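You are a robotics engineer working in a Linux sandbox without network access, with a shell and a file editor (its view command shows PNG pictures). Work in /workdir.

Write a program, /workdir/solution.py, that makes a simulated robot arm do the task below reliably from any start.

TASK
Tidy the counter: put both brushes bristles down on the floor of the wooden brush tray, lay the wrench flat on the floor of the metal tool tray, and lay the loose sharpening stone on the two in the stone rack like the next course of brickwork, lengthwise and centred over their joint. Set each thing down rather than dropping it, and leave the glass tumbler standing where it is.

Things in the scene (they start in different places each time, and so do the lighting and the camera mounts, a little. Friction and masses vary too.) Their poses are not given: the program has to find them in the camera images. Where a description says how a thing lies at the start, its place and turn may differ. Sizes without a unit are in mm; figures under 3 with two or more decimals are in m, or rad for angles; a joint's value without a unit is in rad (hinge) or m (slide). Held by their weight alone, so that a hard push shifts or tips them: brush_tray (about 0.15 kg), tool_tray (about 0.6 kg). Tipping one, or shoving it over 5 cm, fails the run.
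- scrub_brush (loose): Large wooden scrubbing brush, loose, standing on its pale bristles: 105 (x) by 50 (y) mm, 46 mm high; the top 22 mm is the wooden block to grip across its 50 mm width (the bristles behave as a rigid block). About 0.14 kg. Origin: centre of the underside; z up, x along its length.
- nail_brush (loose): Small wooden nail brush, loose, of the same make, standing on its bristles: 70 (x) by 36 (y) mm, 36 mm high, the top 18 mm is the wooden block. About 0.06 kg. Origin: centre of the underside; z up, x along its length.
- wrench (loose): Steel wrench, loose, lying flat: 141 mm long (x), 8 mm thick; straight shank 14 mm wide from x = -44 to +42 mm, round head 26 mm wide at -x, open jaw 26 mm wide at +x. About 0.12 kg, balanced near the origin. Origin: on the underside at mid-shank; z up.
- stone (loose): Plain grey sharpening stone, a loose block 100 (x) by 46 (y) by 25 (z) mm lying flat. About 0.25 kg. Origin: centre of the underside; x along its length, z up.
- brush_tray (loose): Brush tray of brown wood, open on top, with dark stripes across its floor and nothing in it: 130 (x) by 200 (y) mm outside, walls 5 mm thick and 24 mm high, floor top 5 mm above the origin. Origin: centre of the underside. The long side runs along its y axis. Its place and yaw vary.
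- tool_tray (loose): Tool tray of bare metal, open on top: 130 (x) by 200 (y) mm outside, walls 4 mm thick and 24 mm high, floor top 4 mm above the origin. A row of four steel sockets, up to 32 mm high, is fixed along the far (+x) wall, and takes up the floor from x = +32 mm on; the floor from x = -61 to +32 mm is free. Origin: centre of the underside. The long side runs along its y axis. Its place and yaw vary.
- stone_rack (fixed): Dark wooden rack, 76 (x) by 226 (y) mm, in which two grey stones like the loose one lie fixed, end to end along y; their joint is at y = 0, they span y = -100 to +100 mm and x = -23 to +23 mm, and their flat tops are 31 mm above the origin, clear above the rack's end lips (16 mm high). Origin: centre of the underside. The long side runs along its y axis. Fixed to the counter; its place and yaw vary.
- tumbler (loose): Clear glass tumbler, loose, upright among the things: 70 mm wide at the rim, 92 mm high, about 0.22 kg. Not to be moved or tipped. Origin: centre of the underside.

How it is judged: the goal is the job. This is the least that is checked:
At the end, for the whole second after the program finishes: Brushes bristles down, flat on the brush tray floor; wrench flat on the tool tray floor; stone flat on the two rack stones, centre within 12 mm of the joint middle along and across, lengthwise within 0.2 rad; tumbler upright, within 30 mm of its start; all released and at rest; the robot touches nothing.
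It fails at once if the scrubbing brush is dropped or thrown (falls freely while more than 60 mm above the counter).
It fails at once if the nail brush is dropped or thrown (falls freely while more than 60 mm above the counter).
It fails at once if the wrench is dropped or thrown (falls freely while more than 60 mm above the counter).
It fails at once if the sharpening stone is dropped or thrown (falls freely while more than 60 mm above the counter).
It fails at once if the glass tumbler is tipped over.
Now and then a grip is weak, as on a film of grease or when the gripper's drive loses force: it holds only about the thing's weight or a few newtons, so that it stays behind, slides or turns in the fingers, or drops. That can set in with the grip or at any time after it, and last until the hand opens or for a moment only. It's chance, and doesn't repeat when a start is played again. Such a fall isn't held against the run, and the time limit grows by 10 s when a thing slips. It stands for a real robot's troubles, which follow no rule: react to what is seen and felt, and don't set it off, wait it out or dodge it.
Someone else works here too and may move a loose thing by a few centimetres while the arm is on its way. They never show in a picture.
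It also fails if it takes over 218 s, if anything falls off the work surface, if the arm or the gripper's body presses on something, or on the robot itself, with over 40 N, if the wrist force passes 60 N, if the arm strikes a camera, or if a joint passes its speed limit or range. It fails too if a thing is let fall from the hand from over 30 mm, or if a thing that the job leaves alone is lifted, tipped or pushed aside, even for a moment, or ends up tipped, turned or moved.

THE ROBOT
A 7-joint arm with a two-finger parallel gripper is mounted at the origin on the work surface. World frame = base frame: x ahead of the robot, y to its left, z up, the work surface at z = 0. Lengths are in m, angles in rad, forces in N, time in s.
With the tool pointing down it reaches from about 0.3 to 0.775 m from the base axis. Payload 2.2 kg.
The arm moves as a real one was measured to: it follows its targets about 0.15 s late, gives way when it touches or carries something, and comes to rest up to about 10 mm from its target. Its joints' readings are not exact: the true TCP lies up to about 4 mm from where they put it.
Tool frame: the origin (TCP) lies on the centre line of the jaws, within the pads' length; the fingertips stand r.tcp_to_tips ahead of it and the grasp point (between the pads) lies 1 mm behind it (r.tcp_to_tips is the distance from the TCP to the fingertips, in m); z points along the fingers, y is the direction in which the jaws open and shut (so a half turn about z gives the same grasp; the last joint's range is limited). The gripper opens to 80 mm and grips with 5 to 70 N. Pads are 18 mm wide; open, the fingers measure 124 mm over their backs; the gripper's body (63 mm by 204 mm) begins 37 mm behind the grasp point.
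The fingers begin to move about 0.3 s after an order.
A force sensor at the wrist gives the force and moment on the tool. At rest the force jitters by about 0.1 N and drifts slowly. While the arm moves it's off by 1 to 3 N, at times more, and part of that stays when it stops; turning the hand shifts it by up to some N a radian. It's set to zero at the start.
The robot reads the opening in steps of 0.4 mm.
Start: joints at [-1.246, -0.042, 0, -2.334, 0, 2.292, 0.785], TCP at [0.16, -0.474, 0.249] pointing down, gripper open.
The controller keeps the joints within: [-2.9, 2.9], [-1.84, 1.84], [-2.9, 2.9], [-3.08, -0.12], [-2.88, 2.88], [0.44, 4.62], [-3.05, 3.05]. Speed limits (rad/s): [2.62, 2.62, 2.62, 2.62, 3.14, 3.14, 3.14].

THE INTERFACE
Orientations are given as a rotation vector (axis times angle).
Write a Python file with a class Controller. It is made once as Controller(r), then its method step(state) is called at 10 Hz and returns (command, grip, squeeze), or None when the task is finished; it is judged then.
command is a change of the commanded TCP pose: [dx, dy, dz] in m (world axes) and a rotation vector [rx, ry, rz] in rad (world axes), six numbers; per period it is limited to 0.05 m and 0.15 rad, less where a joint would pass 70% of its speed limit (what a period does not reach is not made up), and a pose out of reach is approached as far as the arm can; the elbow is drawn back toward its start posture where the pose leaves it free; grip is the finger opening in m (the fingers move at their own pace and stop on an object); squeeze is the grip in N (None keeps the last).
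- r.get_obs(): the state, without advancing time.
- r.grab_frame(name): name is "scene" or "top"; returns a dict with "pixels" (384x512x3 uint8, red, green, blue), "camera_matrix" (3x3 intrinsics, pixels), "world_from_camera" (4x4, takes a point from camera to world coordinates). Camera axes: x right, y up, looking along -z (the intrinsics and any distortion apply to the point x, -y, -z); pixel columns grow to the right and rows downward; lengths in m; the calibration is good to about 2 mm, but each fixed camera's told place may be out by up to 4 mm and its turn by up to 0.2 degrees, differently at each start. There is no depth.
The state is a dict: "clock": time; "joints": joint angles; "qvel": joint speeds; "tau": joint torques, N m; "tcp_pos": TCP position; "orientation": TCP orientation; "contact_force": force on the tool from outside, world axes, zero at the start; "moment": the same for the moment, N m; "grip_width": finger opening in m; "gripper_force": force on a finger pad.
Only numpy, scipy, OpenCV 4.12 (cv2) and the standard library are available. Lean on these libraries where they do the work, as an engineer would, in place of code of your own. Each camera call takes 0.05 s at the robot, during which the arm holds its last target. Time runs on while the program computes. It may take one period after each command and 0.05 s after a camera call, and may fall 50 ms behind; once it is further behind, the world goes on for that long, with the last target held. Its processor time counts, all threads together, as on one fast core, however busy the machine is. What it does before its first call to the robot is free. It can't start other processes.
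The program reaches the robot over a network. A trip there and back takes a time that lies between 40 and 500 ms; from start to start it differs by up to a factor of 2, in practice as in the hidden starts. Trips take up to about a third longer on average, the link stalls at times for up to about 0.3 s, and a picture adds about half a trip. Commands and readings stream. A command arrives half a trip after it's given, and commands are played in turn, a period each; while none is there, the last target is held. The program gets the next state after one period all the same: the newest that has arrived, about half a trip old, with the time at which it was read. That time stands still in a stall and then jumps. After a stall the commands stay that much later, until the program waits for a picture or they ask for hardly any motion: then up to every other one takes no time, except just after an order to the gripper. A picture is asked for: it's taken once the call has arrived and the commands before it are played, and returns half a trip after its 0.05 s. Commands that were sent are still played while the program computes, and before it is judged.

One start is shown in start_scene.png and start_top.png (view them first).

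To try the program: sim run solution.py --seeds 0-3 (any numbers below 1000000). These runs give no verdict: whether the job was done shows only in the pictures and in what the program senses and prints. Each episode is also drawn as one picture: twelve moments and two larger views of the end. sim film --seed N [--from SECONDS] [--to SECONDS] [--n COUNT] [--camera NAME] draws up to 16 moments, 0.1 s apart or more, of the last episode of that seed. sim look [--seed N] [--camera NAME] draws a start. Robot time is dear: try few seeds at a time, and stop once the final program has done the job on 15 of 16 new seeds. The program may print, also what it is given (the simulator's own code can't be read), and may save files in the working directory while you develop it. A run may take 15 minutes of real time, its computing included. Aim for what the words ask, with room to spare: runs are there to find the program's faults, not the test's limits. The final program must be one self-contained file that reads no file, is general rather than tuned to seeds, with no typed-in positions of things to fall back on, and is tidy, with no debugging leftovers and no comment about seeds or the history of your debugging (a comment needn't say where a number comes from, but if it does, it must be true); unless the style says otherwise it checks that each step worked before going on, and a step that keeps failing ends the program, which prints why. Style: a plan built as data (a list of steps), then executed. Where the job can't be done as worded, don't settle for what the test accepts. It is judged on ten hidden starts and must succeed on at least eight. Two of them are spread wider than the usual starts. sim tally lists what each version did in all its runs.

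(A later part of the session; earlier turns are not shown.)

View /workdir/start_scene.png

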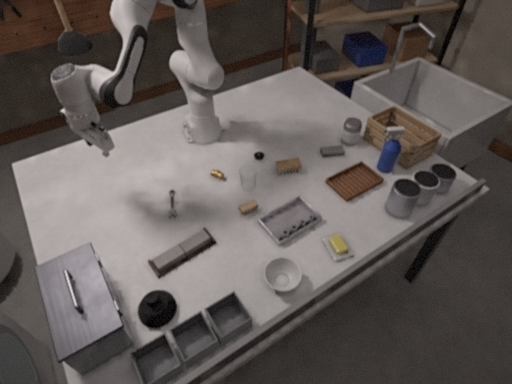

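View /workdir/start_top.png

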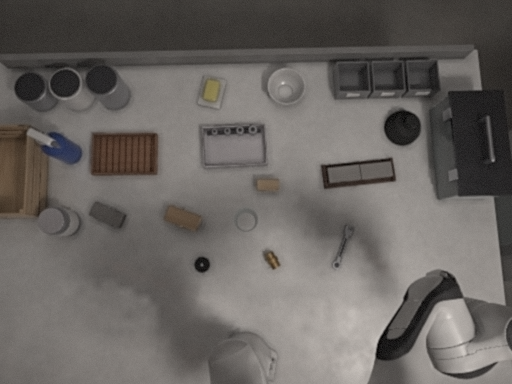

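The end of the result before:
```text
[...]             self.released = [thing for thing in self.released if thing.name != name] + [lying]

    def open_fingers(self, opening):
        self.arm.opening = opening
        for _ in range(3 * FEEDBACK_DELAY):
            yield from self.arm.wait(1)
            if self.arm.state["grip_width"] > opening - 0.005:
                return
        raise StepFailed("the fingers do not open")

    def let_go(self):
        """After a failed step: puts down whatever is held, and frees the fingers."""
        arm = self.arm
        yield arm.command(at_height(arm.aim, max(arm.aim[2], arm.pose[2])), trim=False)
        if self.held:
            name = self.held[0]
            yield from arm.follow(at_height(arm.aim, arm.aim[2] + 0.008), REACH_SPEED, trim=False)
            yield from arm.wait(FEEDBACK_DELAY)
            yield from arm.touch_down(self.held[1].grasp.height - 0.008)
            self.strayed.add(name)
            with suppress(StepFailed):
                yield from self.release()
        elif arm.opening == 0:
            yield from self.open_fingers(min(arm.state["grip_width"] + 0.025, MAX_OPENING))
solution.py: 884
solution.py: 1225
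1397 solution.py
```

```bash
cd /workdir; export OMP_NUM_THREADS=1 OPENBLAS_NUM_THREADS=1; grep -oE '^ *(def|class) \w+' solution.py | sort | uniq -d; PYTHONPATH=dev python3 - <<'E'
from ed import *
rep('''LAST_START = 193       # s; after this there is no time for another transfer
''','''MAX_PLANS = 7          # for one thing, counting those that went well but left it out of place
LAST_TRANSFER = 188    # s; the latest start that leaves time for a transfer
LAST_SURVEY = 207      # s; the same for a survey
''')
between('        if pending in ([], ["stone"]) and not surveyed:','    # ---- looking','''        clock = self.arm.state["clock"]
        if pending in ([], ["stone"]) and not surveyed:  # the stone needs the cameras aligned with the arm
            if clock > LAST_SURVEY:
                raise GiveUp("there is no time left to check the result")
            return "survey", [Step("survey")]
        if not pending:
            return None, []
        if clock > LAST_TRANSFER:
            raise GiveUp(f"there is no time left for: {', '.join(pending)}")
        name, steps = plan_next(self.scene, pending, self.arm.aim)
        self.plans_made[name] += 1
        if self.plans_made[name] > MAX_PLANS:
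            raise GiveUp(f"the {name} is still out of place after {MAX_PLANS} tries")
        return name, steps

''')
rep('''        self.program = self.run()''','''        self.plans_made = Counter()
        self.program = self.run()''')
rep('''                    else:
                        plan = [Step("let_go")''','''                    elif self.arm.state["clock"] > LAST_SURVEY:
                        raise GiveUp("there is no time left to look again")
                    else:
                        plan = [Step("let_go")''')
rep('''            _, goal = best_setting(transfer.grasp, self.arm.aim, seat_options(self.scene, name), self.scene.others(name))''','''            seats = seat_options(self.scene, name)
            _, goal = best_setting(transfer.grasp, self.arm.aim, seats, self.scene.others(name))''')
rep('''            plain_grip = min(hand_cost(Grasp(offset, height, 0, width, width + 0.03), goal, obstacles) + 30 * abs(offset)
                             for offset in (0, -0.02, 0.02))''','''            plain = [Grasp(offset, height, 0, width, width + 0.03) for offset in (0, -0.02, 0.02)]
            plain_grip = min(hand_cost(grasp, goal, obstacles) + 30 * abs(grasp.offset) for grasp in plain)''')
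rep('''    """Averaged pictures from one camera,''','''    """Averaged pictures from one camera,''')
rep('min(((np.array([a, b]) - view.eye) @ view.matrix[2]))','min((np.array([a, b]) - view.eye) @ view.matrix[2])')
rep('''self.trim = np.zeros(6) ''','''self.trim = np.zeros(6) ''')
save()
E
sed -i 's/LAST_START/LAST_TRANSFER/' dev/t3.py
sim run dev/cap.py --seeds 24-47 > cap.log; python3 - <<'E'
import re,os
t=open('/workdir/cap.log').read()
for s,k,c in re.findall(r'seed (\d+):.*?ID (\d+) ([\d.]+)',t,re.S):
    os.rename(f'/workdir/data/cap_{k}.pkl',f'/workdir/data/s{s}.pkl')
E
sed -i 's/range(24))$/range(24,48))/' dev/t1.py; python3 dev/t1.py solution | head -25; python3 dev/t3.py | grep -E 'PUSH|GIVE| c([4-9]|1[0-9])\.| t-?0.[1-9]'; sed -n '/^def cost_of/,/def touch_down/p' solution.py
```

```text
        def check
        def rate
    def __init__
    def discover
   stone_rack brush_tray  tool_tray        cup     bottle        can       bowl       plug scrub_brus nail_brush       soap    fitting        jar      stone     wrench    tumbler
24  0.90/0.54  0.97/0.62  0.71/0.47  1.31/0.45  1.23/0.42  0.47/0.25  0.89/0.58  1.22/0.63  1.03/0.00  0.93/0.53  0.93/0.46  0.79/0.34  0.68/0.46  0.97/0.45  0.74/0.34  0.87/0.44 t=6.3
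25  0.91/0.49  0.95/0.54  0.76/0.45  1.16/0.44  1.21/0.39  0.60/0.25  0.84/0.58  1.23/0.48  1.01/0.00  0.96/0.59  0.90/0.44  0.76/0.48  0.63/0.48  0.98/0.47  0.86/0.33  0.76/0.48 t=6.4
26  0.95/0.59  0.95/0.51  0.67/0.38  1.29/0.35  1.12/0.48  0.54/0.24  0.85/0.57  1.26/0.36  1.01/0.00  0.94/0.62  0.98/0.00  0.77/0.45  0.67/0.46  1.04/0.39  0.65/0.59  0.86/0.45 t=6.7
27  0.84/0.47  1.00/0.56  0.68/0.40  1.33/0.40  1.25/0.48  0.56/0.32  0.94/0.59  1.26/0.63  1.04/0.61  1.01/0.50  0.90/0.40  0.83/0.38  0.64/0.49  1.01/0.25  0.92/0.34  0.82/0.43 t=6.2
28  0.94/0.54  0.92/0.46  0.68/0.40  1.27/0.52  1.23/0.35  0.60/0.26  0.86/0.60  1.25/0.51  0.96/0.52  0.92/0.83  0.88/0.39  0.66/0.34  0.58/0.50  0.94/0.30  0.89/0.53  0.81/0.47 t=6.5
29  0.85/0.45  0.96/0.48  0.75/0.47  1.36/0.37  1.20/0.32  0.56/0.24  0.85/0.57  1.28/0.59  1.01/0.63  0.95/0.60  0.97/0.00  0.84/0.40  0.70/0.42  0.99/0.52  0.95/0.31  0.88/0.47 t=6.0
30  0.85/0.50  0.96/0.46  0.77/0.48  1.21/0.42  1.20/0.32  0.53/0.21  0.87/0.58  1.26/0.46  1.02/0.00  0.95/0.73  0.98/0.47  0.85/0.48  0.57/0.49  0.95/0.36  0.91/0.35  0.85/0.53 t=6.5
31  0.93/0.48  0.92/0.49  0.63/0.00  1.31/0.37  1.28/0.50  0.49/0.33  0.68/0.58  1.24/0.34  1.06/0.00  0.92/0.66  0.90/0.00  0.59/0.37  0.65/0.50  0.94/0.31  0.88/0.34  0.73/0.48 t=6.1
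32  0.93/0.53  1.00/0.57  0.61/0.00  1.35/0.32  1.19/0.33  0.49/0.25  0.90/0.55  1.22/0.50  1.05/0.00  0.98/0.76  0.93/0.50  0.81/0.44  0.67/0.41  1.05/0.67  0.82/0.31  0.95/0.46 t=7.0
33  0.88/0.56  0.97/0.53  0.64/0.34  1.29/0.31  1.03/0.31  0.48/0.25  0.90/0.59  1.17/0.47  1.01/0.00  0.99/0.64  0.90/0.45  0.64/0.35  0.63/0.47  0.85/0.54  0.52/0.34  0.90/0.46 t=6.3
34  0.90/0.56  0.90/0.51  0.65/0.35  1.10/0.40  1.17/0.36  0.57/0.27  0.88/0.53  1.20/0.31  1.01/0.00  0.96/0.58  0.86/0.41 -0.49/0.38  0.57/0.49  0.91/0.29  0.88/0.52  0.83/0.53 t=6.7
35  0.91/0.57  0.91/0.54  0.62/0.38  1.31/0.34  1.27/0.57  0.55/0.21  0.78/0.55  1.24/0.43  1.02/0.48  0.86/0.74  0.95/0.00  0.69/0.37  0.61/0.49  1.02/0.37  0.76/0.39  0.63/0.48 t=6.2
36  0.94/0.53  0.94/0.00  0.73/0.40  1.26/0.37  1.26/0.56  0.56/0.27  0.85/0.63  1.24/0.56  1.05/0.59  1.00/0.57  0.98/0.00  0.78/0.36  0.61/0.48  1.01/0.27  0.89/0.65  0.87/0.44 t=6.5
37  0.87/0.48  0.99/0.53  0.68/0.29  1.25/0.51  1.02/0.38  0.48/0.31  0.85/0.58  1.20/0.57  0.97/0.00  0.92/0.56  0.83/0.00  0.50/0.35  0.72/0.41  0.91/0.49  0.92/0.34  0.84/0.48 t=6.2
38  0.90/0.53  0.96/0.50  0.80/0.44  1.23/0.51  1.24/0.35  0.59/0.28  0.83/0.60  1.24/0.46  1.02/0.00  0.93/0.71  0.94/0.44  0.71/0.42  0.63/0.49  0.97/0.30  0.91/0.69  0.89/0.50 t=6.3
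39  0.94/0.53  0.96/0.53  0.69/0.40  1.25/0.39  1.19/0.36  0.59/0.29  0.80/0.56  1.23/0.44  1.03/0.56  0.93/0.59  0.88/0.37  0.60/0.44  0.56/0.52  1.05/0.29  0.93/0.36  0.80/0.52 t=6.2
40  0.88/0.50  0.99/0.54  0.74/0.41  1.23/0.40  1.24/0.35  0.50/0.23  0.87/0.53  1.21/0.45  1.03/0.00  0.91/0.74  0.84/0.00  0.70/0.43  0.63/0.45  0.95/0.21  0.52/0.34  0.90/0.44 t=6.3
41  0.92/0.53  0.91/0.44  0.60/0.41  1.31/0.38  1.29/0.36  0.55/0.27  0.88/0.59  1.21/0.34  1.02/0.41  0.93/0.60  0.90/0.30  0.61/0.33  0.60/0.47  1.04/0.32  0.91/0.50  0.80/0.45 t=6.1
42  0.84/0.00  0.94/0.50  0.67/0.50  1.27/0.38  1.19/0.40  0.53/0.26  0.88/0.57  1.24/0.52  1.02/0.00  0.97/0.59  0.90/0.40  0.64/0.39  0.65/0.45  0.94/0.27  0.96/0.34  0.82/0.48 t=6.3
43  0.89/0.61  0.96/0.53  0.67/0.35  1.24/0.38  1.29/0.51  0.53/0.28  0.89/0.61  1.18/0.47  1.03/0.52  0.90/0.57  0.92/0.00  0.61/0.34  0.60/0.43  0.96/0.00  0.66/0.41  0.83/0.52 t=5.7
44  0.92/0.60  0.98/0.55  0.76/0.48  1.32/0.33  1.18/0.41  0.55/0.26  0.88/0.58  1.25/0.62  0.99/0.00  0.97/0.75  0.97/0.00  0.76/0.26  0.65/0.42  1.03/0.31  0.78/0.34  0.88/0.52 t=5.9
45  0.88/0.47  0.95/0.53  0.61/0.37  1.30/0.00  1.25/0.34  0.51/0.35  0.78/0.57  1.24/0.41  1.02/0.00  0.89/0.64  0.92/0.00  0.76/0.35  0.63/0.46  0.93/0.26  0.79/0.34  0.69/0.44 t=5.8
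46  0.89/0.00  0.92/0.49  0.54/0.30  1.28/0.27  1.26/0.43  0.55/0.27  0.67/0.59  1.24/0.33  0.99/0.00  0.91/0.63  0.87/0.00 -0.48/0.38  0.56/0.51  0.95/0.28  0.67/0.34  0.71/0.51 t=6.6
47  0.89/0.47  0.94/0.55  0.63/0.37  1.34/0.47  1.18/0.32  0.58/0.31  0.93/0.56  1.24/0.53  1.02/0.00  0.97/0.85  0.85/0.00  0.58/0.46  0.63/0.45  0.92/0.45  0.84/0.49  0.80/0.48 t=5.8
 1 | wrenc c2.0 s15 t0.2 gap 15,10 h50 (0.1,0.0s) | nail_ c1.7 s-9 t0.0 gap 22,12 h50 (0.1,0.0s) | scrub c0.6 s0 t0.0 gap 48,21 h65 (0.5,0.1s) | stone c0.6 s0 t0.0 gap 42,16 h61 (0.0,0.0s)
 4 | nail_ c1.6 s0 t0.0 gap 42,12 h50 (0.7,0.0s) | scrub c0.5 s0 t0.0 gap 48,21 h65 (0.7,0.1s) | stone c0.3 s0 t0.0 gap 37,16 h76 (0.2,0.1s) | wrenc c9.5 s57 t0.4 gap 9,8 h65 (0.1,0.1s)
10 | wrenc c0.9 s0 t0.0 gap 36,11 h65 (0.1,0.1s) | nail_ c1.6 s0 t0.0 gap 50,12 h50 (0.5,0.0s) | scrub c0.7 s0 t0.0 gap 50,21 h65 (0.5,0.0s) | stone c2.6 s32 t0.4 gap 43,15 h61 (0.8,0.0s)
13 | wrenc c0.9 s0 t0.0 gap 50,11 h50 (0.1,0.0s) | nail_ c1.6 s-9 t0.0 gap 25,12 h50 (0.2,0.1s) | scrub c0.5 s0 t0.0 gap 50,21 h50 (0.6,0.0s) | PUSH stone k1.1 d40 (0.3s) | stone c0.7 s0 t0.0 gap 36,16 h76 (0.0,0.1s)
14 | wrenc c1.3 s-15 t0.0 gap 44,12 h50 (0.3,0.0s) | nail_ c4.8 s-23 t-0.2 gap 9,11 h50 (0.9,0.0s) | scrub c0.5 s0 t0.0 gap 40,21 h50 (0.6,0.0s) | PUSH stone k1.3 d60 (0.4s) | stone c0.6 s12 t0.0 gap 26,16 h61 (0.1,0.0s)
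17 | wrenc c0.8 s-15 t0.0 gap 50,12 h50 (0.1,0.0s) | nail_ c1.6 s0 t0.0 gap 50,12 h50 (0.6,0.0s) | scrub c0.5 s0 t0.0 gap 26,21 h50 (0.5,0.0s) | PUSH stone k1.3 d80 (0.4s) | stone c0.5 s12 t0.0 gap 20,16 h76 (0.1,0.1s)
20 | wrenc c4.4 s57 t0.0 gap 23,10 h50 (0.5,0.0s) | nail_ c1.8 s0 t0.0 gap 50,12 h50 (1.0,0.0s) | scrub c0.5 s0 t0.0 gap 50,21 h65 (0.6,0.1s) | stone c0.5 s0 t0.0 gap 39,16 h61 (0.0,0.0s)
21 | wrenc c0.9 s0 t0.0 gap 45,11 h50 (0.2,0.0s) | nail_ c1.6 s0 t0.0 gap 50,12 h50 (0.3,0.0s) | PUSH scrub_brush k1.5 d80 (1.6s) | scrub c0.6 s0 t0.0 gap 19,21 h65 (0.6,0.1s) | stone c0.4 s0 t0.0 gap 50,16 h61 (0.0,0.0s)
def cost_of(option):
    return option[0]


def feasible(options):
    """The options, which start with their cost, that are possible at all, cheapest first."""
    return sorted((option for option in options if cost_of(option) < np.inf), key=cost_of)


def hand_cost(grasp, thing, obstacles):
    return sum(map(tightness, clearances(hand_points(grasp.hand(thing), grasp.opening), obstacles)))


def strain(pose):
    """The cost of a leaning hand bringing the arm near a straight elbow or a straight or twisted wrist."""
    if abs(pose[4]) < 0.05:
        return 0
    joints = solve_joints(pose)
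    if joints is None:
        return np.inf
    posture = np.array([joints[3], abs(joints[4]), joints[5]])
    return 0 if (posture < [-1.2, 1.0, 2.85]).all() else 4 if (posture < [-0.9, 1.5, 3.0]).all() else np.inf


def reachable(pose, obstacles):
    """Whether the arm gets to the pose with its forearm and wrist clear, and not swung out to the counter's side."""
    wrist = pose[:3] - 0.21 * hand_rotation(pose)[:, 2]
    joints = solve_joints(pose)
    if joints is None or (pose[4] and abs(wrist[1]) > 0.5):
        return False
    return all(thing.distance(np.linspace(a, b, 6)).min() > radius
               for a, b, radius in link_capsules(joints)[3:6] for thing in obstacles)


def grasp_options(thing, obstacles):
    """(cost, grasp) for every grasp that clears the obstacles, cheapest first."""
    height, grips = GRIPS[thing.name]
    options = []
    for (offset, width), side, tilt in product(grips, (1, -1), TILTS):
        if side < 0 and not offset:
            continue
        pad_depth = TIP * np.cos(tilt) + 0.009 * abs(np.sin(tilt))
        rise = (pad_depth - TIP) * (1 if thing.name == "wrench" else 0.5)
        variants = []
        for play, surcharge in ((0.030, 0), (0.020, 0.7)):
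            grasp = Grasp(side * offset, height + rise, tilt, width, min(width + play, MAX_OPENING))
            variants.append((hand_cost(grasp, thing, obstacles) + surcharge, grasp))
            if variants[0][0] < 0.7:
                break
        cost, grasp = min(variants, key=cost_of)
        options.append((cost + (offset / 0.04) ** 2 + abs(tilt) / 0.4 + 2 * (abs(tilt) > 0.7), grasp))
    return feasible(options)


def seat_options(scene, name):
    """(cost, the thing as it would lie there) for the free spots where it belongs, cheapest first."""
    seat, across = scene[JOBS[name]], np.pi / 2
    if name == "stone":
        spots = [(0, 0, across)]
    elif name == "wrench":
        spots = product((-0.022, -0.014, -0.006), (-0.012, 0, 0.012), (across, across - 0.25, across + 0.25))
    elif any(scene.in_place(other) for other in JOBS if other != name and JOBS[other] == seat.name):
        spots = product(np.linspace(-0.03, 0.03, 7), np.linspace(-0.063, 0.063, 15), (0, across))
    elif name == "nail_brush":  # the first brush keeps to one end, to leave room for the second
        spots = product((-0.01, 0, 0.01), (-0.06, 0.06), (0,))
    else:
        spots = product((-0.022, 0.022), (-0.03, 0.03), (across,))
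    options = []
    for x, y, yaw in spots:
        goal = Thing(name, seat.to_world(np.array([x, y, SEAT_HEIGHT[seat.name]])), seat.yaw + yaw)
        neighbours = [other.plan_distance(goal.hull()).min() for other in scene.others(name, seat.name)]
        gap = np.inf if name == "stone" else min(floor_margin(goal, seat), *neighbours)
        options.append((tightness(gap) + 5 * abs(x) + 0.2 * abs(np.sin(2 * yaw)), goal))
    return feasible(options)[:12]


def best_setting(grasp, start, seats, obstacles):
    """The cheapest (cost, goal) at which a hand that is at `start` with this grasp can set the thing down."""
    options = []
    for cost, seat in seats:
        for half_turns in range(-4, 5):
            goal = replace(seat, yaw=seat.yaw + half_turns * np.pi)
            hand = grasp.hand(goal)
            turn = abs(hand[3] - start[3])
            if abs(roll_joint(hand)) < 2.6 and turn < 1.2 * np.pi:
                options.append((cost + 0.15 * turn + hand_cost(grasp.for_release(), goal, obstacles), goal))
    best = np.inf, None
    for cost, goal in feasible(options)[:3]:
        end = grasp.hand(goal)
        if cost < cost_of(best) and reachable(end, obstacles):
            cost += max(map(strain, arc(at_height(start, 0.08), at_height(end, 0.08), 0, 5)))
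            best = min(best, (cost, goal), key=cost_of)
    return best


Transfer = namedtuple("Transfer", "cost grasp goal")
Push = namedtuple("Push", "cost start end goal")


def plan_transfer(scene, name, hand):
    """The cheapest way to take the thing to where it belongs; its cost is infinite if there is none."""
    thing, obstacles = scene[name], scene.others(name)
    seats = seat_options(scene, name)
    best = Transfer(np.inf, None, None)
    for grasp_cost, grasp in grasp_options(thing, obstacles):
        if not seats or grasp_cost + seats[0][0] > best.cost - 0.7:
            break
        for half_turns in range(-4, 5):
            turned = replace(grasp, half_turns=half_turns)
            start = turned.hand(thing)
            if abs(roll_joint(start)) < 2.6 and grasp_cost + strain(start) < best.cost and reachable(start, obstacles):
                setting_cost, goal = best_setting(turned, start, seats, obstacles)
                cost = grasp_cost + setting_cost + 0.1 * abs(start[3] - hand[3])
                if cost < best.cost:
                    best = Transfer(cost, turned, goal)
    return best


def plan_push(scene, name, hand):
    """The cheapest way to slide a hemmed-in block, with closed fingers, to where it can be gripped."""
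    thing, obstacles = scene[name], scene.others(name)
    best = Push(np.inf, None, None, None)
    if name == "wrench" or thing.pos[2] > 0:
        return best
    options = []
    for quarter, distance in product(range(4), (0.04, 0.06, 0.08, 0.1)):
        forward = rot_z(thing.yaw + quarter * np.pi / 2)[:, 0]
        goal = replace(thing, pos=thing.pos + distance * forward)
        finger = 0.009 if quarter % 2 else 0.016  # from the TCP to the side or the back of a finger
        behind = thing.pos - (thing.kind.size[quarter % 2] / 2 + finger) * forward + up(0.017)
        yaw = hand[3] + wrap_half(thing.yaw + np.pi / 2 - hand[3])  # the hand's long side lies along the thing
        start, end = (np.r_[behind + travel * forward, yaw, 0] for travel in (-0.014, distance))
        if abs(roll_joint(start)) > 2.5:
            start[3] = end[3] = yaw + np.pi * np.sign(roll_joint(start))
        swept = [np.vstack([hand_points(pose, 0) for pose in np.linspace(start, end, 4)]),
                 np.vstack([thing.hull() + share * distance * forward for share in (0.3, 0.6, 1)])]
        cost = 10 * distance + sum(tightness(gap) for points in swept for gap in clearances(points, obstacles))
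        if np.hypot(*goal.pos[:2]) > 0.33 and abs(goal.pos[1]) < 0.48:
            height, grips = GRIPS[name]
            width = grips[0][1]
            plain = [Grasp(offset, height, 0, width, width + 0.03) for offset in (0, -0.02, 0.02)]
            plain_grip = min(hand_cost(grasp, goal, obstacles) + 30 * abs(grasp.offset) for grasp in plain)
            options.append((cost + min(plain_grip, 10), Push(cost, start, end, goal)))
    for _, push in feasible(options)[:3]:
        if reachable(push.start, obstacles) and reachable(push.end, obstacles):
            cost = push.cost + plan_transfer(scene.imagine(push.goal), name, hand).cost
            if cost < best.cost:
                best = push._replace(cost=cost)
    return best


def at_height(pose, z):
    return np.r_[pose[:2], z, pose[3:]]


def arc(start, end, bulge, count=25):
    """Hand poses from start to end, swinging round the base and bowed outwards by the bulge."""
    share = np.linspace(0, 1, count)
    path = np.linspace(start, end, count)
    radius = np.linspace(np.hypot(*start[:2]), np.hypot(*end[:2]), count) + bulge * np.sin(np.pi * share)
    bearing = np.linspace(np.arctan2(start[1], start[0]), np.arctan2(end[1], end[0]), count)
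    path[:, 0], path[:, 1] = radius * np.cos(bearing), radius * np.sin(bearing)
    return path


def plan_route(start, end, heights, obstacles, body):
    """The lowest, shortest level route that clears the obstacles; body(pose) gives the points that must clear."""
    fragile = [thing for thing in obstacles if thing.name not in TOUCHABLE]
    best_cost, best = np.inf, None
    for height, bulge in product(heights, (0, -0.05, 0.05, -0.1, 0.1, -0.16, 0.16)):
        cost = 25 * (height - heights[0]) + 4 * abs(bulge)
        path = arc(at_height(start, height), at_height(end, height), bulge)
        radius = np.hypot(path[:, 0], path[:, 1])
        if cost > best_cost or (bulge and not (radius[1:-1].min() > 0.3 and radius.max() < 0.74)):
            continue
        gaps = np.array([min(clearances(body(pose), obstacles), default=1) for pose in path])
        wanted = np.r_[0.01, 0.02, np.full(len(path) - 4, 0.03), 0.02, 0.01]  # tracking is worst at speed
        cost += (max(0, (wanted - gaps).max()) / 0.008) ** 2
        cost += sum(max(0, 0.07 - thing.plan_distance(path[3:-3, :3]).min()) for thing in fragile) / 0.03
        if cost < best_cost:
            cost += min(20, max(map(strain, path[4:-4:4])))
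        if cost < best_cost:
            best_cost, best = cost, path
    return best


def approach_steps(thing, pose, opening):
    """The steps that bring the fingertips to just above the thing, on their way down to the pose."""
    return [
        Step("set_opening", (opening,)),
        Step("travel", (at_height(pose, HOVER_HEIGHT),)),
        Step("confirm_scene", (thing.name,)),
        Step("lower", (at_height(pose, thing.pos[2] + thing.kind.size[2] + 0.03),)),
    ]


def transfer_steps(thing, transfer):
    pick = transfer.grasp.hand(thing)
    return approach_steps(thing, pick, transfer.grasp.opening) + [
        Step("reach_surface" if thing.name == "wrench" else "reach", (pick,)),
        Step("grip", (thing.name, transfer)),
        Step("carry"),
        Step("confirm_goal"),
        Step("set_down"),
        Step("release"),
        Step("rise"),
        Step("confirm_placed", (thing.name,)),
    ]


def push_steps(thing, push):
    return approach_steps(thing, push.start, 0.002) + [
        Step("reach", (push.start,)),
        Step("push", (push,)),
        Step("survey"),
    ]


def plan_next(scene, pending, hand):
    """The name of the pending thing to handle next and the steps for it; things in the open come first."""
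    options = []
    for name in pending:
        transfer = plan_transfer(scene, name, hand)
        if transfer.cost < EASY_COST:
            return name, transfer_steps(scene[name], transfer)
        if transfer.cost < np.inf:
            options.append((transfer.cost, name, transfer_steps(scene[name], transfer)))
        push = plan_push(scene, name, hand)
        if push.cost < np.inf:
            options.append((push.cost + PUSH_COST, name, push_steps(scene[name], push)))
        if options and min(map(cost_of, options)) < BEARABLE_COST:
            break
    if not options:
        raise GiveUp(f"there is no room to grip or set down: {', '.join(pending)}")
    return min(options, key=cost_of)[1:]


# ---------------------------------------------------------------- execution

PERIOD = 0.1
FEEDBACK_DELAY = 10    # periods from a command to the reading that shows its result
MAX_TRIM = np.repeat([0.008, 0.035], 3)
SQUEEZE = 50
TRAVEL_SPEED, CARRY_SPEED, LIFT_SPEED, REACH_SPEED, CREEP_SPEED, TURN_SPEED = 0.33, 0.2, 0.12, 0.04, 0.011, 0.85
MAX_FAILURES = 4
MAX_PLANS = 7          # for one thing, counting those that went well but left it out of place
LAST_TRANSFER = 188    # s; the latest start that leaves time for a transfer
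LAST_SURVEY = 207      # s; the same for a survey


class Arm:
    """Motion primitives: generators that yield one command each period."""

    def __init__(self, state):
        self.state = state
        x_axis = Rotation.from_rotvec(state["orientation"]).as_matrix()[:, 0]
        self.aim = np.r_[state["tcp_pos"], np.arctan2(x_axis[1], x_axis[0]), 0]
        self.opening = MAX_OPENING
        self.climb = 0                # whether the last vertical move went up (1) or down (-1)
        self.trim = np.zeros(6)       # sum of the feedback corrections in force
        self.allowance = np.zeros(6)  # trim plus the allowance for friction, as last commanded
        self.recent_aims = deque([self.aim], FEEDBACK_DELAY)
        self.recent_trims = deque([np.zeros(6)], FEEDBACK_DELAY)

    @property
    def pose(self):
        """The measured hand pose, taking the tilt as commanded."""
        return np.r_[self.state["tcp_pos"], self.aim[3] - self.error()[5], self.aim[4]]

    @property
    def lift_force(self):
        return self.state["contact_force"][2]

    def error(self):
        measured = Rotation.from_rotvec(self.state["orientation"]).as_matrix()
        return np.r_[self.aim[:3] - self.state["tcp_pos"], rotation_between(measured, hand_rotation(self.aim))]

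    def steady(self):
        """For each of the six axes, whether its aim has stood long enough for the readings to have caught up."""
        still = np.ptp(self.recent_aims, axis=0) < 1e-6
        level = still[[0, 1, 3, 4]].all()
        return np.array([level, level, level and still[2], level, level, level])

    def command(self, aim, trim=True):
        """Moves the aim and works off the arm's standing error, allowing for trims still on their way."""
        change = np.r_[aim[:3] - self.aim[:3], rotation_between(hand_rotation(self.aim), hand_rotation(aim))]
        self.aim = np.array(aim)
        self.recent_aims.append(self.aim)
        correction = np.zeros(6)
        if np.abs(change[:2]).max() > 0.002:  # what was learnt in one place does not hold in the next
            self.climb *= 0.8
            self.trim *= 0.8
        elif trim:
            left = self.error() - np.sum(self.recent_trims, axis=0)
            limit = np.repeat([0.003, 0.01], 3)
            correction = np.clip(np.repeat([0.35, 0.12], 3) * left, -limit, limit) * self.steady()
        self.recent_trims.append(correction)
        self.trim += correction
        # Joint friction swings the hand outwards as it rises and inwards as it sinks.
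        outward, sideways, _ = rot_z(np.arctan2(aim[1], aim[0])).T
        allowance = self.trim + self.climb * np.r_[-0.005 * outward, 0.013 * sideways]
        change += allowance - self.allowance
        # A trim larger than friction explains makes up for lost motion, and stays for good.
        surplus = self.trim - np.clip(self.trim, -MAX_TRIM, MAX_TRIM)
        self.trim -= surplus
        self.allowance = allowance - surplus
        return change, self.opening, SQUEEZE

    def caught_up(self, state):
        """Takes note that all commands have been played, as after a picture."""
        self.state = state
        self.recent_aims = deque([self.aim], FEEDBACK_DELAY)
        self.recent_trims = deque([np.zeros(6)], FEEDBACK_DELAY)

    def wait(self, periods, trim=False):
        for _ in range(periods):
            yield self.command(self.aim, trim)

    def follow(self, path, speed, check=None, trim=True):
        """Runs along the path with a smooth start and stop, calling check() every period."""
        path = np.vstack([self.aim, path])
        moves = np.diff(path, axis=0)
        seconds = np.max([np.linalg.norm(moves[:, :3], axis=1) / speed,
                          np.abs(moves[:, 3]) / TURN_SPEED, np.abs(moves[:, 4]) / (0.5 * TURN_SPEED),
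                          np.abs(np.diff(roll_joint(path.T))) / (1.3 * TURN_SPEED)], axis=0)
        marks = np.r_[0, np.cumsum(seconds)]
        if marks[-1] < 1e-4:
            return
        if abs(moves[:, 2].sum()) > 0.012 and np.abs(moves[:, :2]).sum() < 0.005:
            self.climb = np.sign(moves[:, 2].sum())
        duration = marks[-1] * (1 + 0.7 * np.abs(path[:, 4]).min())  # a leaning hand asks more of the joints
        share = np.linspace(0, 1, int(duration / PERIOD) + 4)[1:]
        for mark in marks[-1] * share ** 2 * (3 - 2 * share):
            yield self.command(np.array([np.interp(mark, marks, column) for column in path.T]), trim)
            if check:
                check()

    def settle(self, tolerance, check=None):
        """Waits until the TCP is within the tolerance of its aim, or has stopped getting there."""
        for _ in range(3 * FEEDBACK_DELAY):
            if self.steady()[0] and (np.abs(self.error()) < np.repeat([tolerance, 0.05], 3)).all():
                return
            yield self.command(self.aim)
            if check:
                check()
        if (np.abs(self.error()) > np.repeat([tolerance + 0.006, 0.1], 3)).any():
            raise StepFailed("the arm does not reach its target")

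    def touch_down(self, lowest):
```

```bash
cd /workdir; export OMP_NUM_THREADS=1 OPENBLAS_NUM_THREADS=1; python3 dev/t1.py solution >/dev/null; cp det.pkl det_b.pkl; PYTHONPATH=dev python3 - <<'E'
import ed
from ed import *
i=ed.s.index('    "scrub_brush": brush(');j=ed.s.index('    "soap": Kind');br=ed.s[i:j];rep(br,'')
i=ed.s.index('    "jar": Kind');j=ed.s.index('    "stone": Kind');jar=ed.s[i:j];rep(jar,br)
rep('''0.54, contrast=0.012, period=0),
''','''0.54, contrast=0.012, period=0),
'''+jar)
rep('0.15)), 0.48, period=2','0.15)), 0.43, period=2');rep('0.5),), 0.5, tint=0.7)','0.5),), 0.43, tint=0.7)')
save()
E
sed -i 's/range(24,48))$/range(48))/' dev/t1.py; python3 dev/t1.py solution > det.log; head -1 det.log;  python3 - <<'E'
import re,numpy as np,pickle
L=open('det.log').read().split('\n')[1:49]
A=np.array([[[float(a),float(b)] for a,b in re.findall(r'(-?\d\.\d\d)/(\d\.\d\d)',l)] for l in L])
print('min   ',A[...,0].min(0));print('max2nd',A[...,1].max(0));print('margin',(A[...,0]-A[...,1]).min(0).round(2))
N=pickle.load(open('det.pkl','rb'));B=pickle.load(open('det_b.pkl','rb'))
for s in range(24):
    for n in B[s]:
        if np.linalg.norm(N[s+24][n][0]-B[s][n][0])>.004: print(s+24,n,N[s+24][n][0],B[s][n][0])
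for n in ('jar','tumbler','fitting','soap'): P=np.array([d[n][0][:2] for d in N if n in d]);print(n,len(P),P.min(0),P.max(0))
E
```

```text
bash:  7737 Killed                     python3 dev/t1.py solution > det.log
Process ForkPoolWorker-4:
Traceback (most recent call last):
BrokenPipeError: [Errno 32] Broken pipe

During handling of the above exception, another exception occurred:

Traceback (most recent call last):
BrokenPipeError: [Errno 32] Broken pipe
Traceback (most recent call last):
  File "<stdin>", line 4, in <module>
IndexError: index 0 is out of bounds for axis 0 with size 0
```

```bash
cd /workdir; export OMP_NUM_THREADS=1 OPENBLAS_NUM_THREADS=1; sed -i 's/^    return txt,sc,/    sc.first_views=[]\n    return txt,sc,/' dev/t1.py; python3 dev/t1.py solution > det.log; head -1 det.log;  python3 - <<'E'
import re,numpy as np,pickle
L=open('det.log').read().split('\n')[1:49]
A=np.array([[[float(a),float(b)] for a,b in re.findall(r'(-?\d\.\d\d)/(\d\.\d\d)',l)] for l in L])
print('min   ',A[...,0].min(0));print('max2nd',A[...,1].max(0));print('margin',(A[...,0]-A[...,1]).min(0).round(2))
N=pickle.load(open('det.pkl','rb'));B=pickle.load(open('det_b.pkl','rb'))
for s in range(24):
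    for n in B[s]:
        if np.linalg.norm(N[s+24][n][0]-B[s][n][0])>.004: print(s+24,n,N[s+24][n][0],B[s][n][0])
for n in ('jar','tumbler','fitting','soap'): P=np.array([d[n][0][:2] for d in N if n in d]);print(n,len(P),P.min(0),P.max(0))
E
```

```text
   stone_rack brush_tray  tool_tray        cup     bottle        can       bowl       plug       soap    fitting scrub_brus nail_brush      stone     wrench    tumbler        jar
min    [0.82 0.9  0.54 1.1  1.02 0.45 0.67 1.15 0.75 0.48 0.95 0.86 0.83 0.51
 0.63 0.55]
max2nd [0.61 0.62 0.5  0.56 0.64 0.36 0.63 0.65 0.54 0.51 0.63 0.63 0.74 0.69
 0.65 0.52]
margin [0.28 0.35 0.15 0.66 0.64 0.11 0.08 0.55 0.21 0.07 0.38 0.33 0.23 0.
 0.04 0.04]
jar 48 [0.3244     0.46668333] [0.46101667 0.56083333]
tumbler 48 [ 0.27271667 -0.37576667] [0.50383333 0.36623333]
fitting 48 [ 0.27633333 -0.096     ] [ 0.28566667 -0.08585   ]
soap 48 [0.66425    0.07106667] [0.83866667 0.29915   ]
```

```bash
cd /workdir; export OMP_NUM_THREADS=1 OPENBLAS_NUM_THREADS=1; cat > dev/t6.py <<'E'
import sys,pickle; sys.path.insert(0,'.')
from solution import *
from multiprocessing import Pool
N=pickle.load(open('det.pkl','rb'))
def go(s):
    d=pickle.load(open(f'data/s{s}.pkl','rb'));V=[View(d['top']),View(d['scene'])]
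    T={n:Thing(n,*v) for n,v in N[s].items()}
    sc=Scene();sc.first_views=V;sc.things={n:T[n] for n in LANDMARKS};sc.align_cameras()
    out=[]
    for n,o in (('tumbler','jar'),('jar','tumbler')):
        av=[t for k,t in T.items() if k!=n and (k!=o or n=='jar')]
        f=search(V,n,sc.free_places(n,av),np.zeros(1),lambda k,p,y:score(V[:1],k,p,y,True),10)
        tr=refine(V,T[n]).score; g=[x for x in f if gap_between(x,T[n])>.03]
        out.append((round(float(tr-g[0].score),2),s,round(float(tr),2),round(float(g[0].score),2),g[0].pos[:2].round(2).tolist(),round(float(gap_between(g[0],T[o])),2),round(float(gap_between(g[0],T[n])),2)) if g else (1,s,tr))
    return out
R=Pool(4).map(go,range(48))
for k in (0,1):
    for r in sorted(x[k] for x in R)[:6]: print(r)
    print('min true',min(x[k][2] for x in R))
E
python3 dev/t6.py
PYTHONPATH=dev python3 - <<'E'
from ed import *
rep('''(("clear", area(0.04, 0.04, 0.04), 0.3),), 0.54, contrast=0.012, period=0),''','''(("clear", area(0.04, 0.04, 0.04), 0.3), ("smooth", GLASS_WALL, 0.3)), 0.75,
                    contrast=0.012, period=0),''')
rep('''
# In the order in which''','''GLASS_WALL = np.vstack([ring(0.031, z)[::2, :3] for z in (0.03, 0.06, 0.09)])

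# In the order in which''')
rep('cone(eye, 0.04, 0, 0.036, 0.1),','cone(eye, 0.04, 0, 0.036, 0.1),')
save()
E
python3 dev/t6.py
```

```text
(0.04, 11, 0.64, 0.6, [0.4, 0.5], 0.02, 0.15)
(0.08, 45, 0.69, 0.61, [0.38, 0.49], 0.02, 0.87)
(0.09, 16, 0.72, 0.63, [0.39, 0.51], 0.02, 0.39)
(0.1, 35, 0.63, 0.54, [0.4, 0.54], 0.0, 0.43)
(0.12, 4, 0.68, 0.56, [0.39, 0.52], 0.02, 0.53)
(0.13, 18, 0.7, 0.56, [0.45, 0.51], 0.02, 0.7)
min true 0.63
(0.04, 39, 0.56, 0.52, [0.81, 0.52], 0.77, 0.4)
(0.06, 46, 0.57, 0.51, [0.82, 0.52], 0.97, 0.4)
(0.07, 30, 0.57, 0.49, [0.81, 0.51], 0.63, 0.39)
(0.08, 19, 0.55, 0.48, [0.81, 0.52], 0.53, 0.43)
(0.08, 28, 0.58, 0.5, [0.82, 0.52], 0.64, 0.45)
(0.08, 34, 0.57, 0.49, [0.81, 0.51], 0.6, 0.4)
min true 0.55
(0.14, 35, 0.91, 0.77, [0.49, 0.0], 0.55, 0.15)
(0.18, 11, 0.93, 0.75, [0.55, -0.2], 0.73, 0.58)
(0.19, 16, 0.95, 0.75, [0.57, -0.03], 0.58, 0.27)
(0.2, 4, 0.94, 0.75, [0.21, -0.09], 0.65, 0.31)
(0.2, 18, 0.96, 0.75, [0.36, 0.25], 0.29, 0.43)
(0.2, 19, 0.97, 0.77, [0.54, 0.52], 0.16, 0.44)
min true 0.91
(0.04, 39, 0.56, 0.52, [0.81, 0.52], 0.77, 0.4)
(0.06, 46, 0.57, 0.51, [0.82, 0.52], 0.97, 0.4)
(0.07, 30, 0.57, 0.49, [0.81, 0.51], 0.63, 0.39)
(0.08, 19, 0.55, 0.48, [0.81, 0.52], 0.53, 0.43)
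(0.08, 28, 0.58, 0.5, [0.82, 0.52], 0.64, 0.45)
(0.08, 34, 0.57, 0.49, [0.81, 0.51], 0.6, 0.4)
min true 0.55
```

```bash
cd /workdir; export OMP_NUM_THREADS=1 OPENBLAS_NUM_THREADS=1; PYTHONPATH=dev python3 - <<'E'
from ed import *
rep('GLASS_WALL, 0.3)), 0.75,','GLASS_WALL, 0.3)), 0.8,')
rep('''    "can": Kind((0.1, 0.1, 0.125), lambda eye: cone(eye, 0.048, 0, 0.048, 0.123), (), 0.37, period=0),
''','''    "tall_can": Kind((0.1, 0.1, 0.125), lambda eye: cone(eye, 0.048, 0, 0.048, 0.123), (), 0.37, period=0),
    "low_can": Kind((0.1, 0.1, 0.105), lambda eye: cone(eye, 0.048, 0, 0.048, 0.102), (), 0.37, period=0),
''')
rep('''            self.report("done: everything is in its place")''','''            across, along, _ = 1000 * self.scene["stone_rack"].to_local(self.scene["stone"].pos)
            self.report(f"done; the stone is seen {along:.0f} mm along and {across:.0f} mm across from the joint")''')
save()
E
python3 dev/t1.py solution > det.log; head -1 det.log;  python3 - <<'E'
import re,numpy as np,pickle
np.set_printoptions(linewidth=200)
L=open('det.log').read().split('\n')[1:49]
A=np.array([[[float(a),float(b)] for a,b in re.findall(r'(-?\d\.\d\d)/(\d\.\d\d)',l)] for l in L])
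print('min   ',A[...,0].min(0));print('max2nd',A[...,1].max(0));print('margin',(A[...,0]-A[...,1]).min(0).round(2))
N=pickle.load(open('det.pkl','rb'))
for n in ('jar','tumbler','low_can','tall_can'): P=np.array([d[n][0][:2] for d in N if n in d]);print(n,len(P),P.min(0),P.max(0))
E
sed -n '1,/^class View/p' solution.py | sed -n '120,260p'; awk 'length>120{print FNR}' solution.py
```

```text
   stone_rack brush_tray  tool_tray        cup     bottle   tall_can    low_can       bowl       plug       soap    fitting scrub_brus nail_brush      stone     wrench    tumbler        jar
min    [ 0.82  0.9   0.54  1.1   1.02  0.45 -0.36  0.67  1.15  0.75  0.48  0.95  0.86  0.83  0.51  0.91  0.55]
max2nd [0.61 0.62 0.5  0.56 0.64 0.36 0.36 0.63 0.65 0.54 0.51 0.63 0.63 0.74 0.69 0.85 0.49]
margin [ 0.28  0.35  0.15  0.66  0.64  0.11 -0.66  0.08  0.55  0.21  0.07  0.38  0.33  0.23  0.    0.14  0.08]
jar 48 [0.3244     0.46668333] [0.46101667 0.56083333]
tumbler 48 [ 0.27271667 -0.37576667] [0.50383333 0.36635   ]
low_can 42 [0.81206667 0.50716667] [0.82723333 0.527     ]
tall_can 48 [0.8137 0.394 ] [0.82548333 0.40333333]
def rack_outline(eye):
    joint = [line([-0.023, y, 0.031], [0.023, y, 0.031], 0.5) for y in (-0.003, 0.003)]
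    return box(eye, 0.076, 0.226, 0, 0.008, 0.6) + box(eye, 0.046, 0.200, 0.008, 0.031) + joint


def area(lx, ly, z):
    return lattice(np.linspace(-lx, lx, 5) / 2, np.linspace(-ly, ly, 4) / 2, [z])


def border(lx, ly, z):
    return np.vstack(rectangle(lx, ly, z))[::3, :3]


def tray_walls(thickness):
    return ([(k * (0.065 - thickness / 2), 0, thickness, 0.200, 0.024) for k in (-1, 1)]
            + [(0, k * (0.100 - thickness / 2), 0.130, thickness, 0.024) for k in (-1, 1)])


@dataclass(frozen=True)
class Kind:
    size: tuple               # bounding box
    outline: object           # eye -> edges
    patches: tuple            # (colour, points, gain): colours to expect or, with gain < 0, not to expect
    least: float              # lowest score that counts as a sighting
    contrast: float = 0.05    # edge strength that earns half marks
    tint: float = 0.0         # weight of colour edges next to brightness edges
    period: float = np.pi     # turn after which it looks the same; 0 if it is round
    parts: tuple = ()         # (x, y, lx, ly, height) of its solid parts, if not the whole box


def brush(lx, ly, height, block):
    top = area(lx - 0.014, ly - 0.014, height)
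    shoulder = height - 0.004  # the block's outline shows a little below its top
    return Kind((lx, ly, height), lambda eye: box(eye, lx, ly, shoulder - block, shoulder),
                (("wood", top, 0.3), ("smooth", top, 0.2)), 0.7, tint=3.0)


SOCKET_BORES = np.array([[0.046, y, z] for y, z in ((-0.06, 0.032), (-0.02, 0.029), (0.02, 0.026), (0.06, 0.023))])
SOCKET_RAIL = lattice([0.046], np.linspace(-0.08, 0.08, 5), [0.010])
GLASS_WALL = np.vstack([ring(0.031, z)[::2, :3] for z in (0.03, 0.06, 0.09)])

# In the order in which they are searched for: the most distinct first.
KINDS = {
    "stone_rack": Kind((0.076, 0.226, 0.031), rack_outline,
                       (("dark", border(0.064, 0.214, 0.01), 0.3), ("dark", area(0.025, 0.17, 0.031), -0.2)), 0.6),
    "brush_tray": Kind((0.130, 0.200, 0.024), tray_outline,
                       (("brown", border(0.118, 0.188, 0.02), 0.3), ("brown", border(0.155, 0.225, 0.015), -0.3)),
                       0.55, tint=0.7, parts=tuple(tray_walls(0.005))),
    "tool_tray": Kind((0.130, 0.200, 0.032), tray_outline,
                      (("dent", SOCKET_BORES, 0.15), ("dent", SOCKET_RAIL, 0.15)), 0.45, period=2 * np.pi,
                      parts=tuple(tray_walls(0.004) + [(0.0465, 0, 0.029, 0.19, 0.032)])),
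    "cup": Kind((0.116, 0.116, 0.068), lambda eye: [ring(0.057, 0.01)],
                (("dark", area(0.07, 0.07, 0.03), 0.5),), 0.85, period=0),
    "bottle": Kind((0.09, 0.09, 0.225), lambda eye: cone(eye, 0.033, 0, 0.033, 0.115)[1:],
                   (("blue", lattice([-0.015, 0.015], [-0.015, 0.015], [0.02, 0.06, 0.1]), 0.6),), 0.8, period=0),
    "tall_can": Kind((0.1, 0.1, 0.125), lambda eye: cone(eye, 0.048, 0, 0.048, 0.123), (), 0.37, period=0),
    "low_can": Kind((0.1, 0.1, 0.105), lambda eye: cone(eye, 0.048, 0, 0.048, 0.102), (), 0.37, period=0),
    "bowl": Kind((0.12, 0.12, 0.05), lambda eye: [ring(0.058, 0.048)],
                 (("clear", area(0.07, 0.07, 0.03), 0.2),), 0.55, contrast=0.025, period=0),
    "plug": Kind((0.05, 0.05, 0.02), lambda eye: [ring(0.023, 0.01)],
                 (("dark", area(0.025, 0.025, 0.01), 0.4),), 0.85, period=0),
    "soap": Kind((0.11, 0.08, 0.035), lambda eye: rectangle(0.066, 0.042, 0.028),
                 (("yellow", area(0.055, 0.032, 0.033), 0.5),), 0.65, tint=0.7),
    "fitting": Kind((0.06, 0.034, 0.032), lambda eye: rectangle(0.054, 0.028, 0.016),
                    (("yellow", area(0.04, 0.015, 0.02), 0.5),), 0.43, tint=0.7),
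    "scrub_brush": brush(0.105, 0.050, 0.046, 0.022),
    "nail_brush": brush(0.070, 0.036, 0.036, 0.018),
    "stone": Kind((0.100, 0.046, 0.025), lambda eye: box(eye, 0.100, 0.046, 0, 0.025),
                  (("stone", area(0.086, 0.032, 0.025), 0.3),), 0.65, contrast=0.025),
    "wrench": Kind((0.141, 0.026, 0.008), wrench_outline,
                   (("dent", lattice(np.linspace(-0.024, 0.024, 7), [0], [0.008]), 0.15),
                    ("dent", np.array([[-0.057, 0, 0.008]]), 0.15)), 0.43, period=2 * np.pi),
    "tumbler": Kind((0.07, 0.07, 0.092), lambda eye: cone(eye, 0.029, 0.004, 0.035, 0.092, transparent=True),
                    (("clear", area(0.04, 0.04, 0.04), 0.3), ("smooth", GLASS_WALL, 0.3)), 0.8,
                    contrast=0.012, period=0),
    "jar": Kind((0.084, 0.084, 0.105), lambda eye: cone(eye, 0.04, 0, 0.036, 0.1),
                (("grey", area(0.04, 0.04, 0.1), 0.1),), 0.48, contrast=0.025, period=0),
}

# Each thing to be moved, and where it belongs.
JOBS = {"wrench": "tool_tray", "nail_brush": "brush_tray", "scrub_brush": "brush_tray", "stone": "stone_rack"}
SEAT_HEIGHT = {"tool_tray": 0.004, "brush_tray": 0.005, "stone_rack": 0.031}
FLOORS = {"brush_tray": (0, 0.120, 0.190), "tool_tray": (-0.0145, 0.093, 0.192)}  # free floor: x, lx, ly
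LANDMARKS = ("stone_rack", "brush_tray", "plug")  # sharp in both cameras
TRAYS = tuple(FLOORS)
TOUCHABLE = {*JOBS, *SEAT_HEIGHT}
ESSENTIAL = TOUCHABLE | {"tumbler"}


@dataclass(frozen=True)
class Thing:
    name: str
    pos: np.ndarray
    yaw: float
    score: float = 0.0

    @property
    def kind(self):
        return KINDS[self.name]

    def to_world(self, points):
        return self.pos + points @ rot_z(self.yaw).T

    def to_local(self, points):
        return (points - self.pos) @ rot_z(self.yaw)

    def hull(self):
        """Points on the lower and upper rims of its bounding box."""
        lx, ly, height = self.kind.size
        rims = [border(lx, ly, 0), corners(lx, ly, 0), corners(lx, ly, height)]
        return self.to_world(np.vstack(rims))

    def plan_distance(self, points):
        """Signed distance of the points from its footprint, seen from above."""
        local = self.to_local(points)
        if not self.kind.period:
            return np.hypot(local[..., 0], local[..., 1]) - self.kind.size[0] / 2
        return rectangle_distance(local[..., 0], local[..., 1], *self.kind.size[:2])

    def distance(self, points):
        """Signed distance of the points from its solid parts, which all reach down to the counter."""
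        local = self.to_local(points)
        x, y, z = local[..., 0], local[..., 1], local[..., 2]
        if not self.kind.parts:
            return join_distances(self.plan_distance(points), z - self.kind.size[2])
        return np.min([join_distances(rectangle_distance(x - cx, y - cy, lx, ly), z - height)
                       for cx, cy, lx, ly, height in self.kind.parts], axis=0)


def join_distances(a, b):
    """Signed distance from the intersection of two perpendicular regions."""
    return np.hypot(np.maximum(a, 0), np.maximum(b, 0)) + np.minimum(np.maximum(a, b), 0)


def rectangle_distance(x, y, lx, ly):
    return join_distances(np.abs(x) - lx / 2, np.abs(y) - ly / 2)


# ---------------------------------------------------------------- vision

@lru_cache
```

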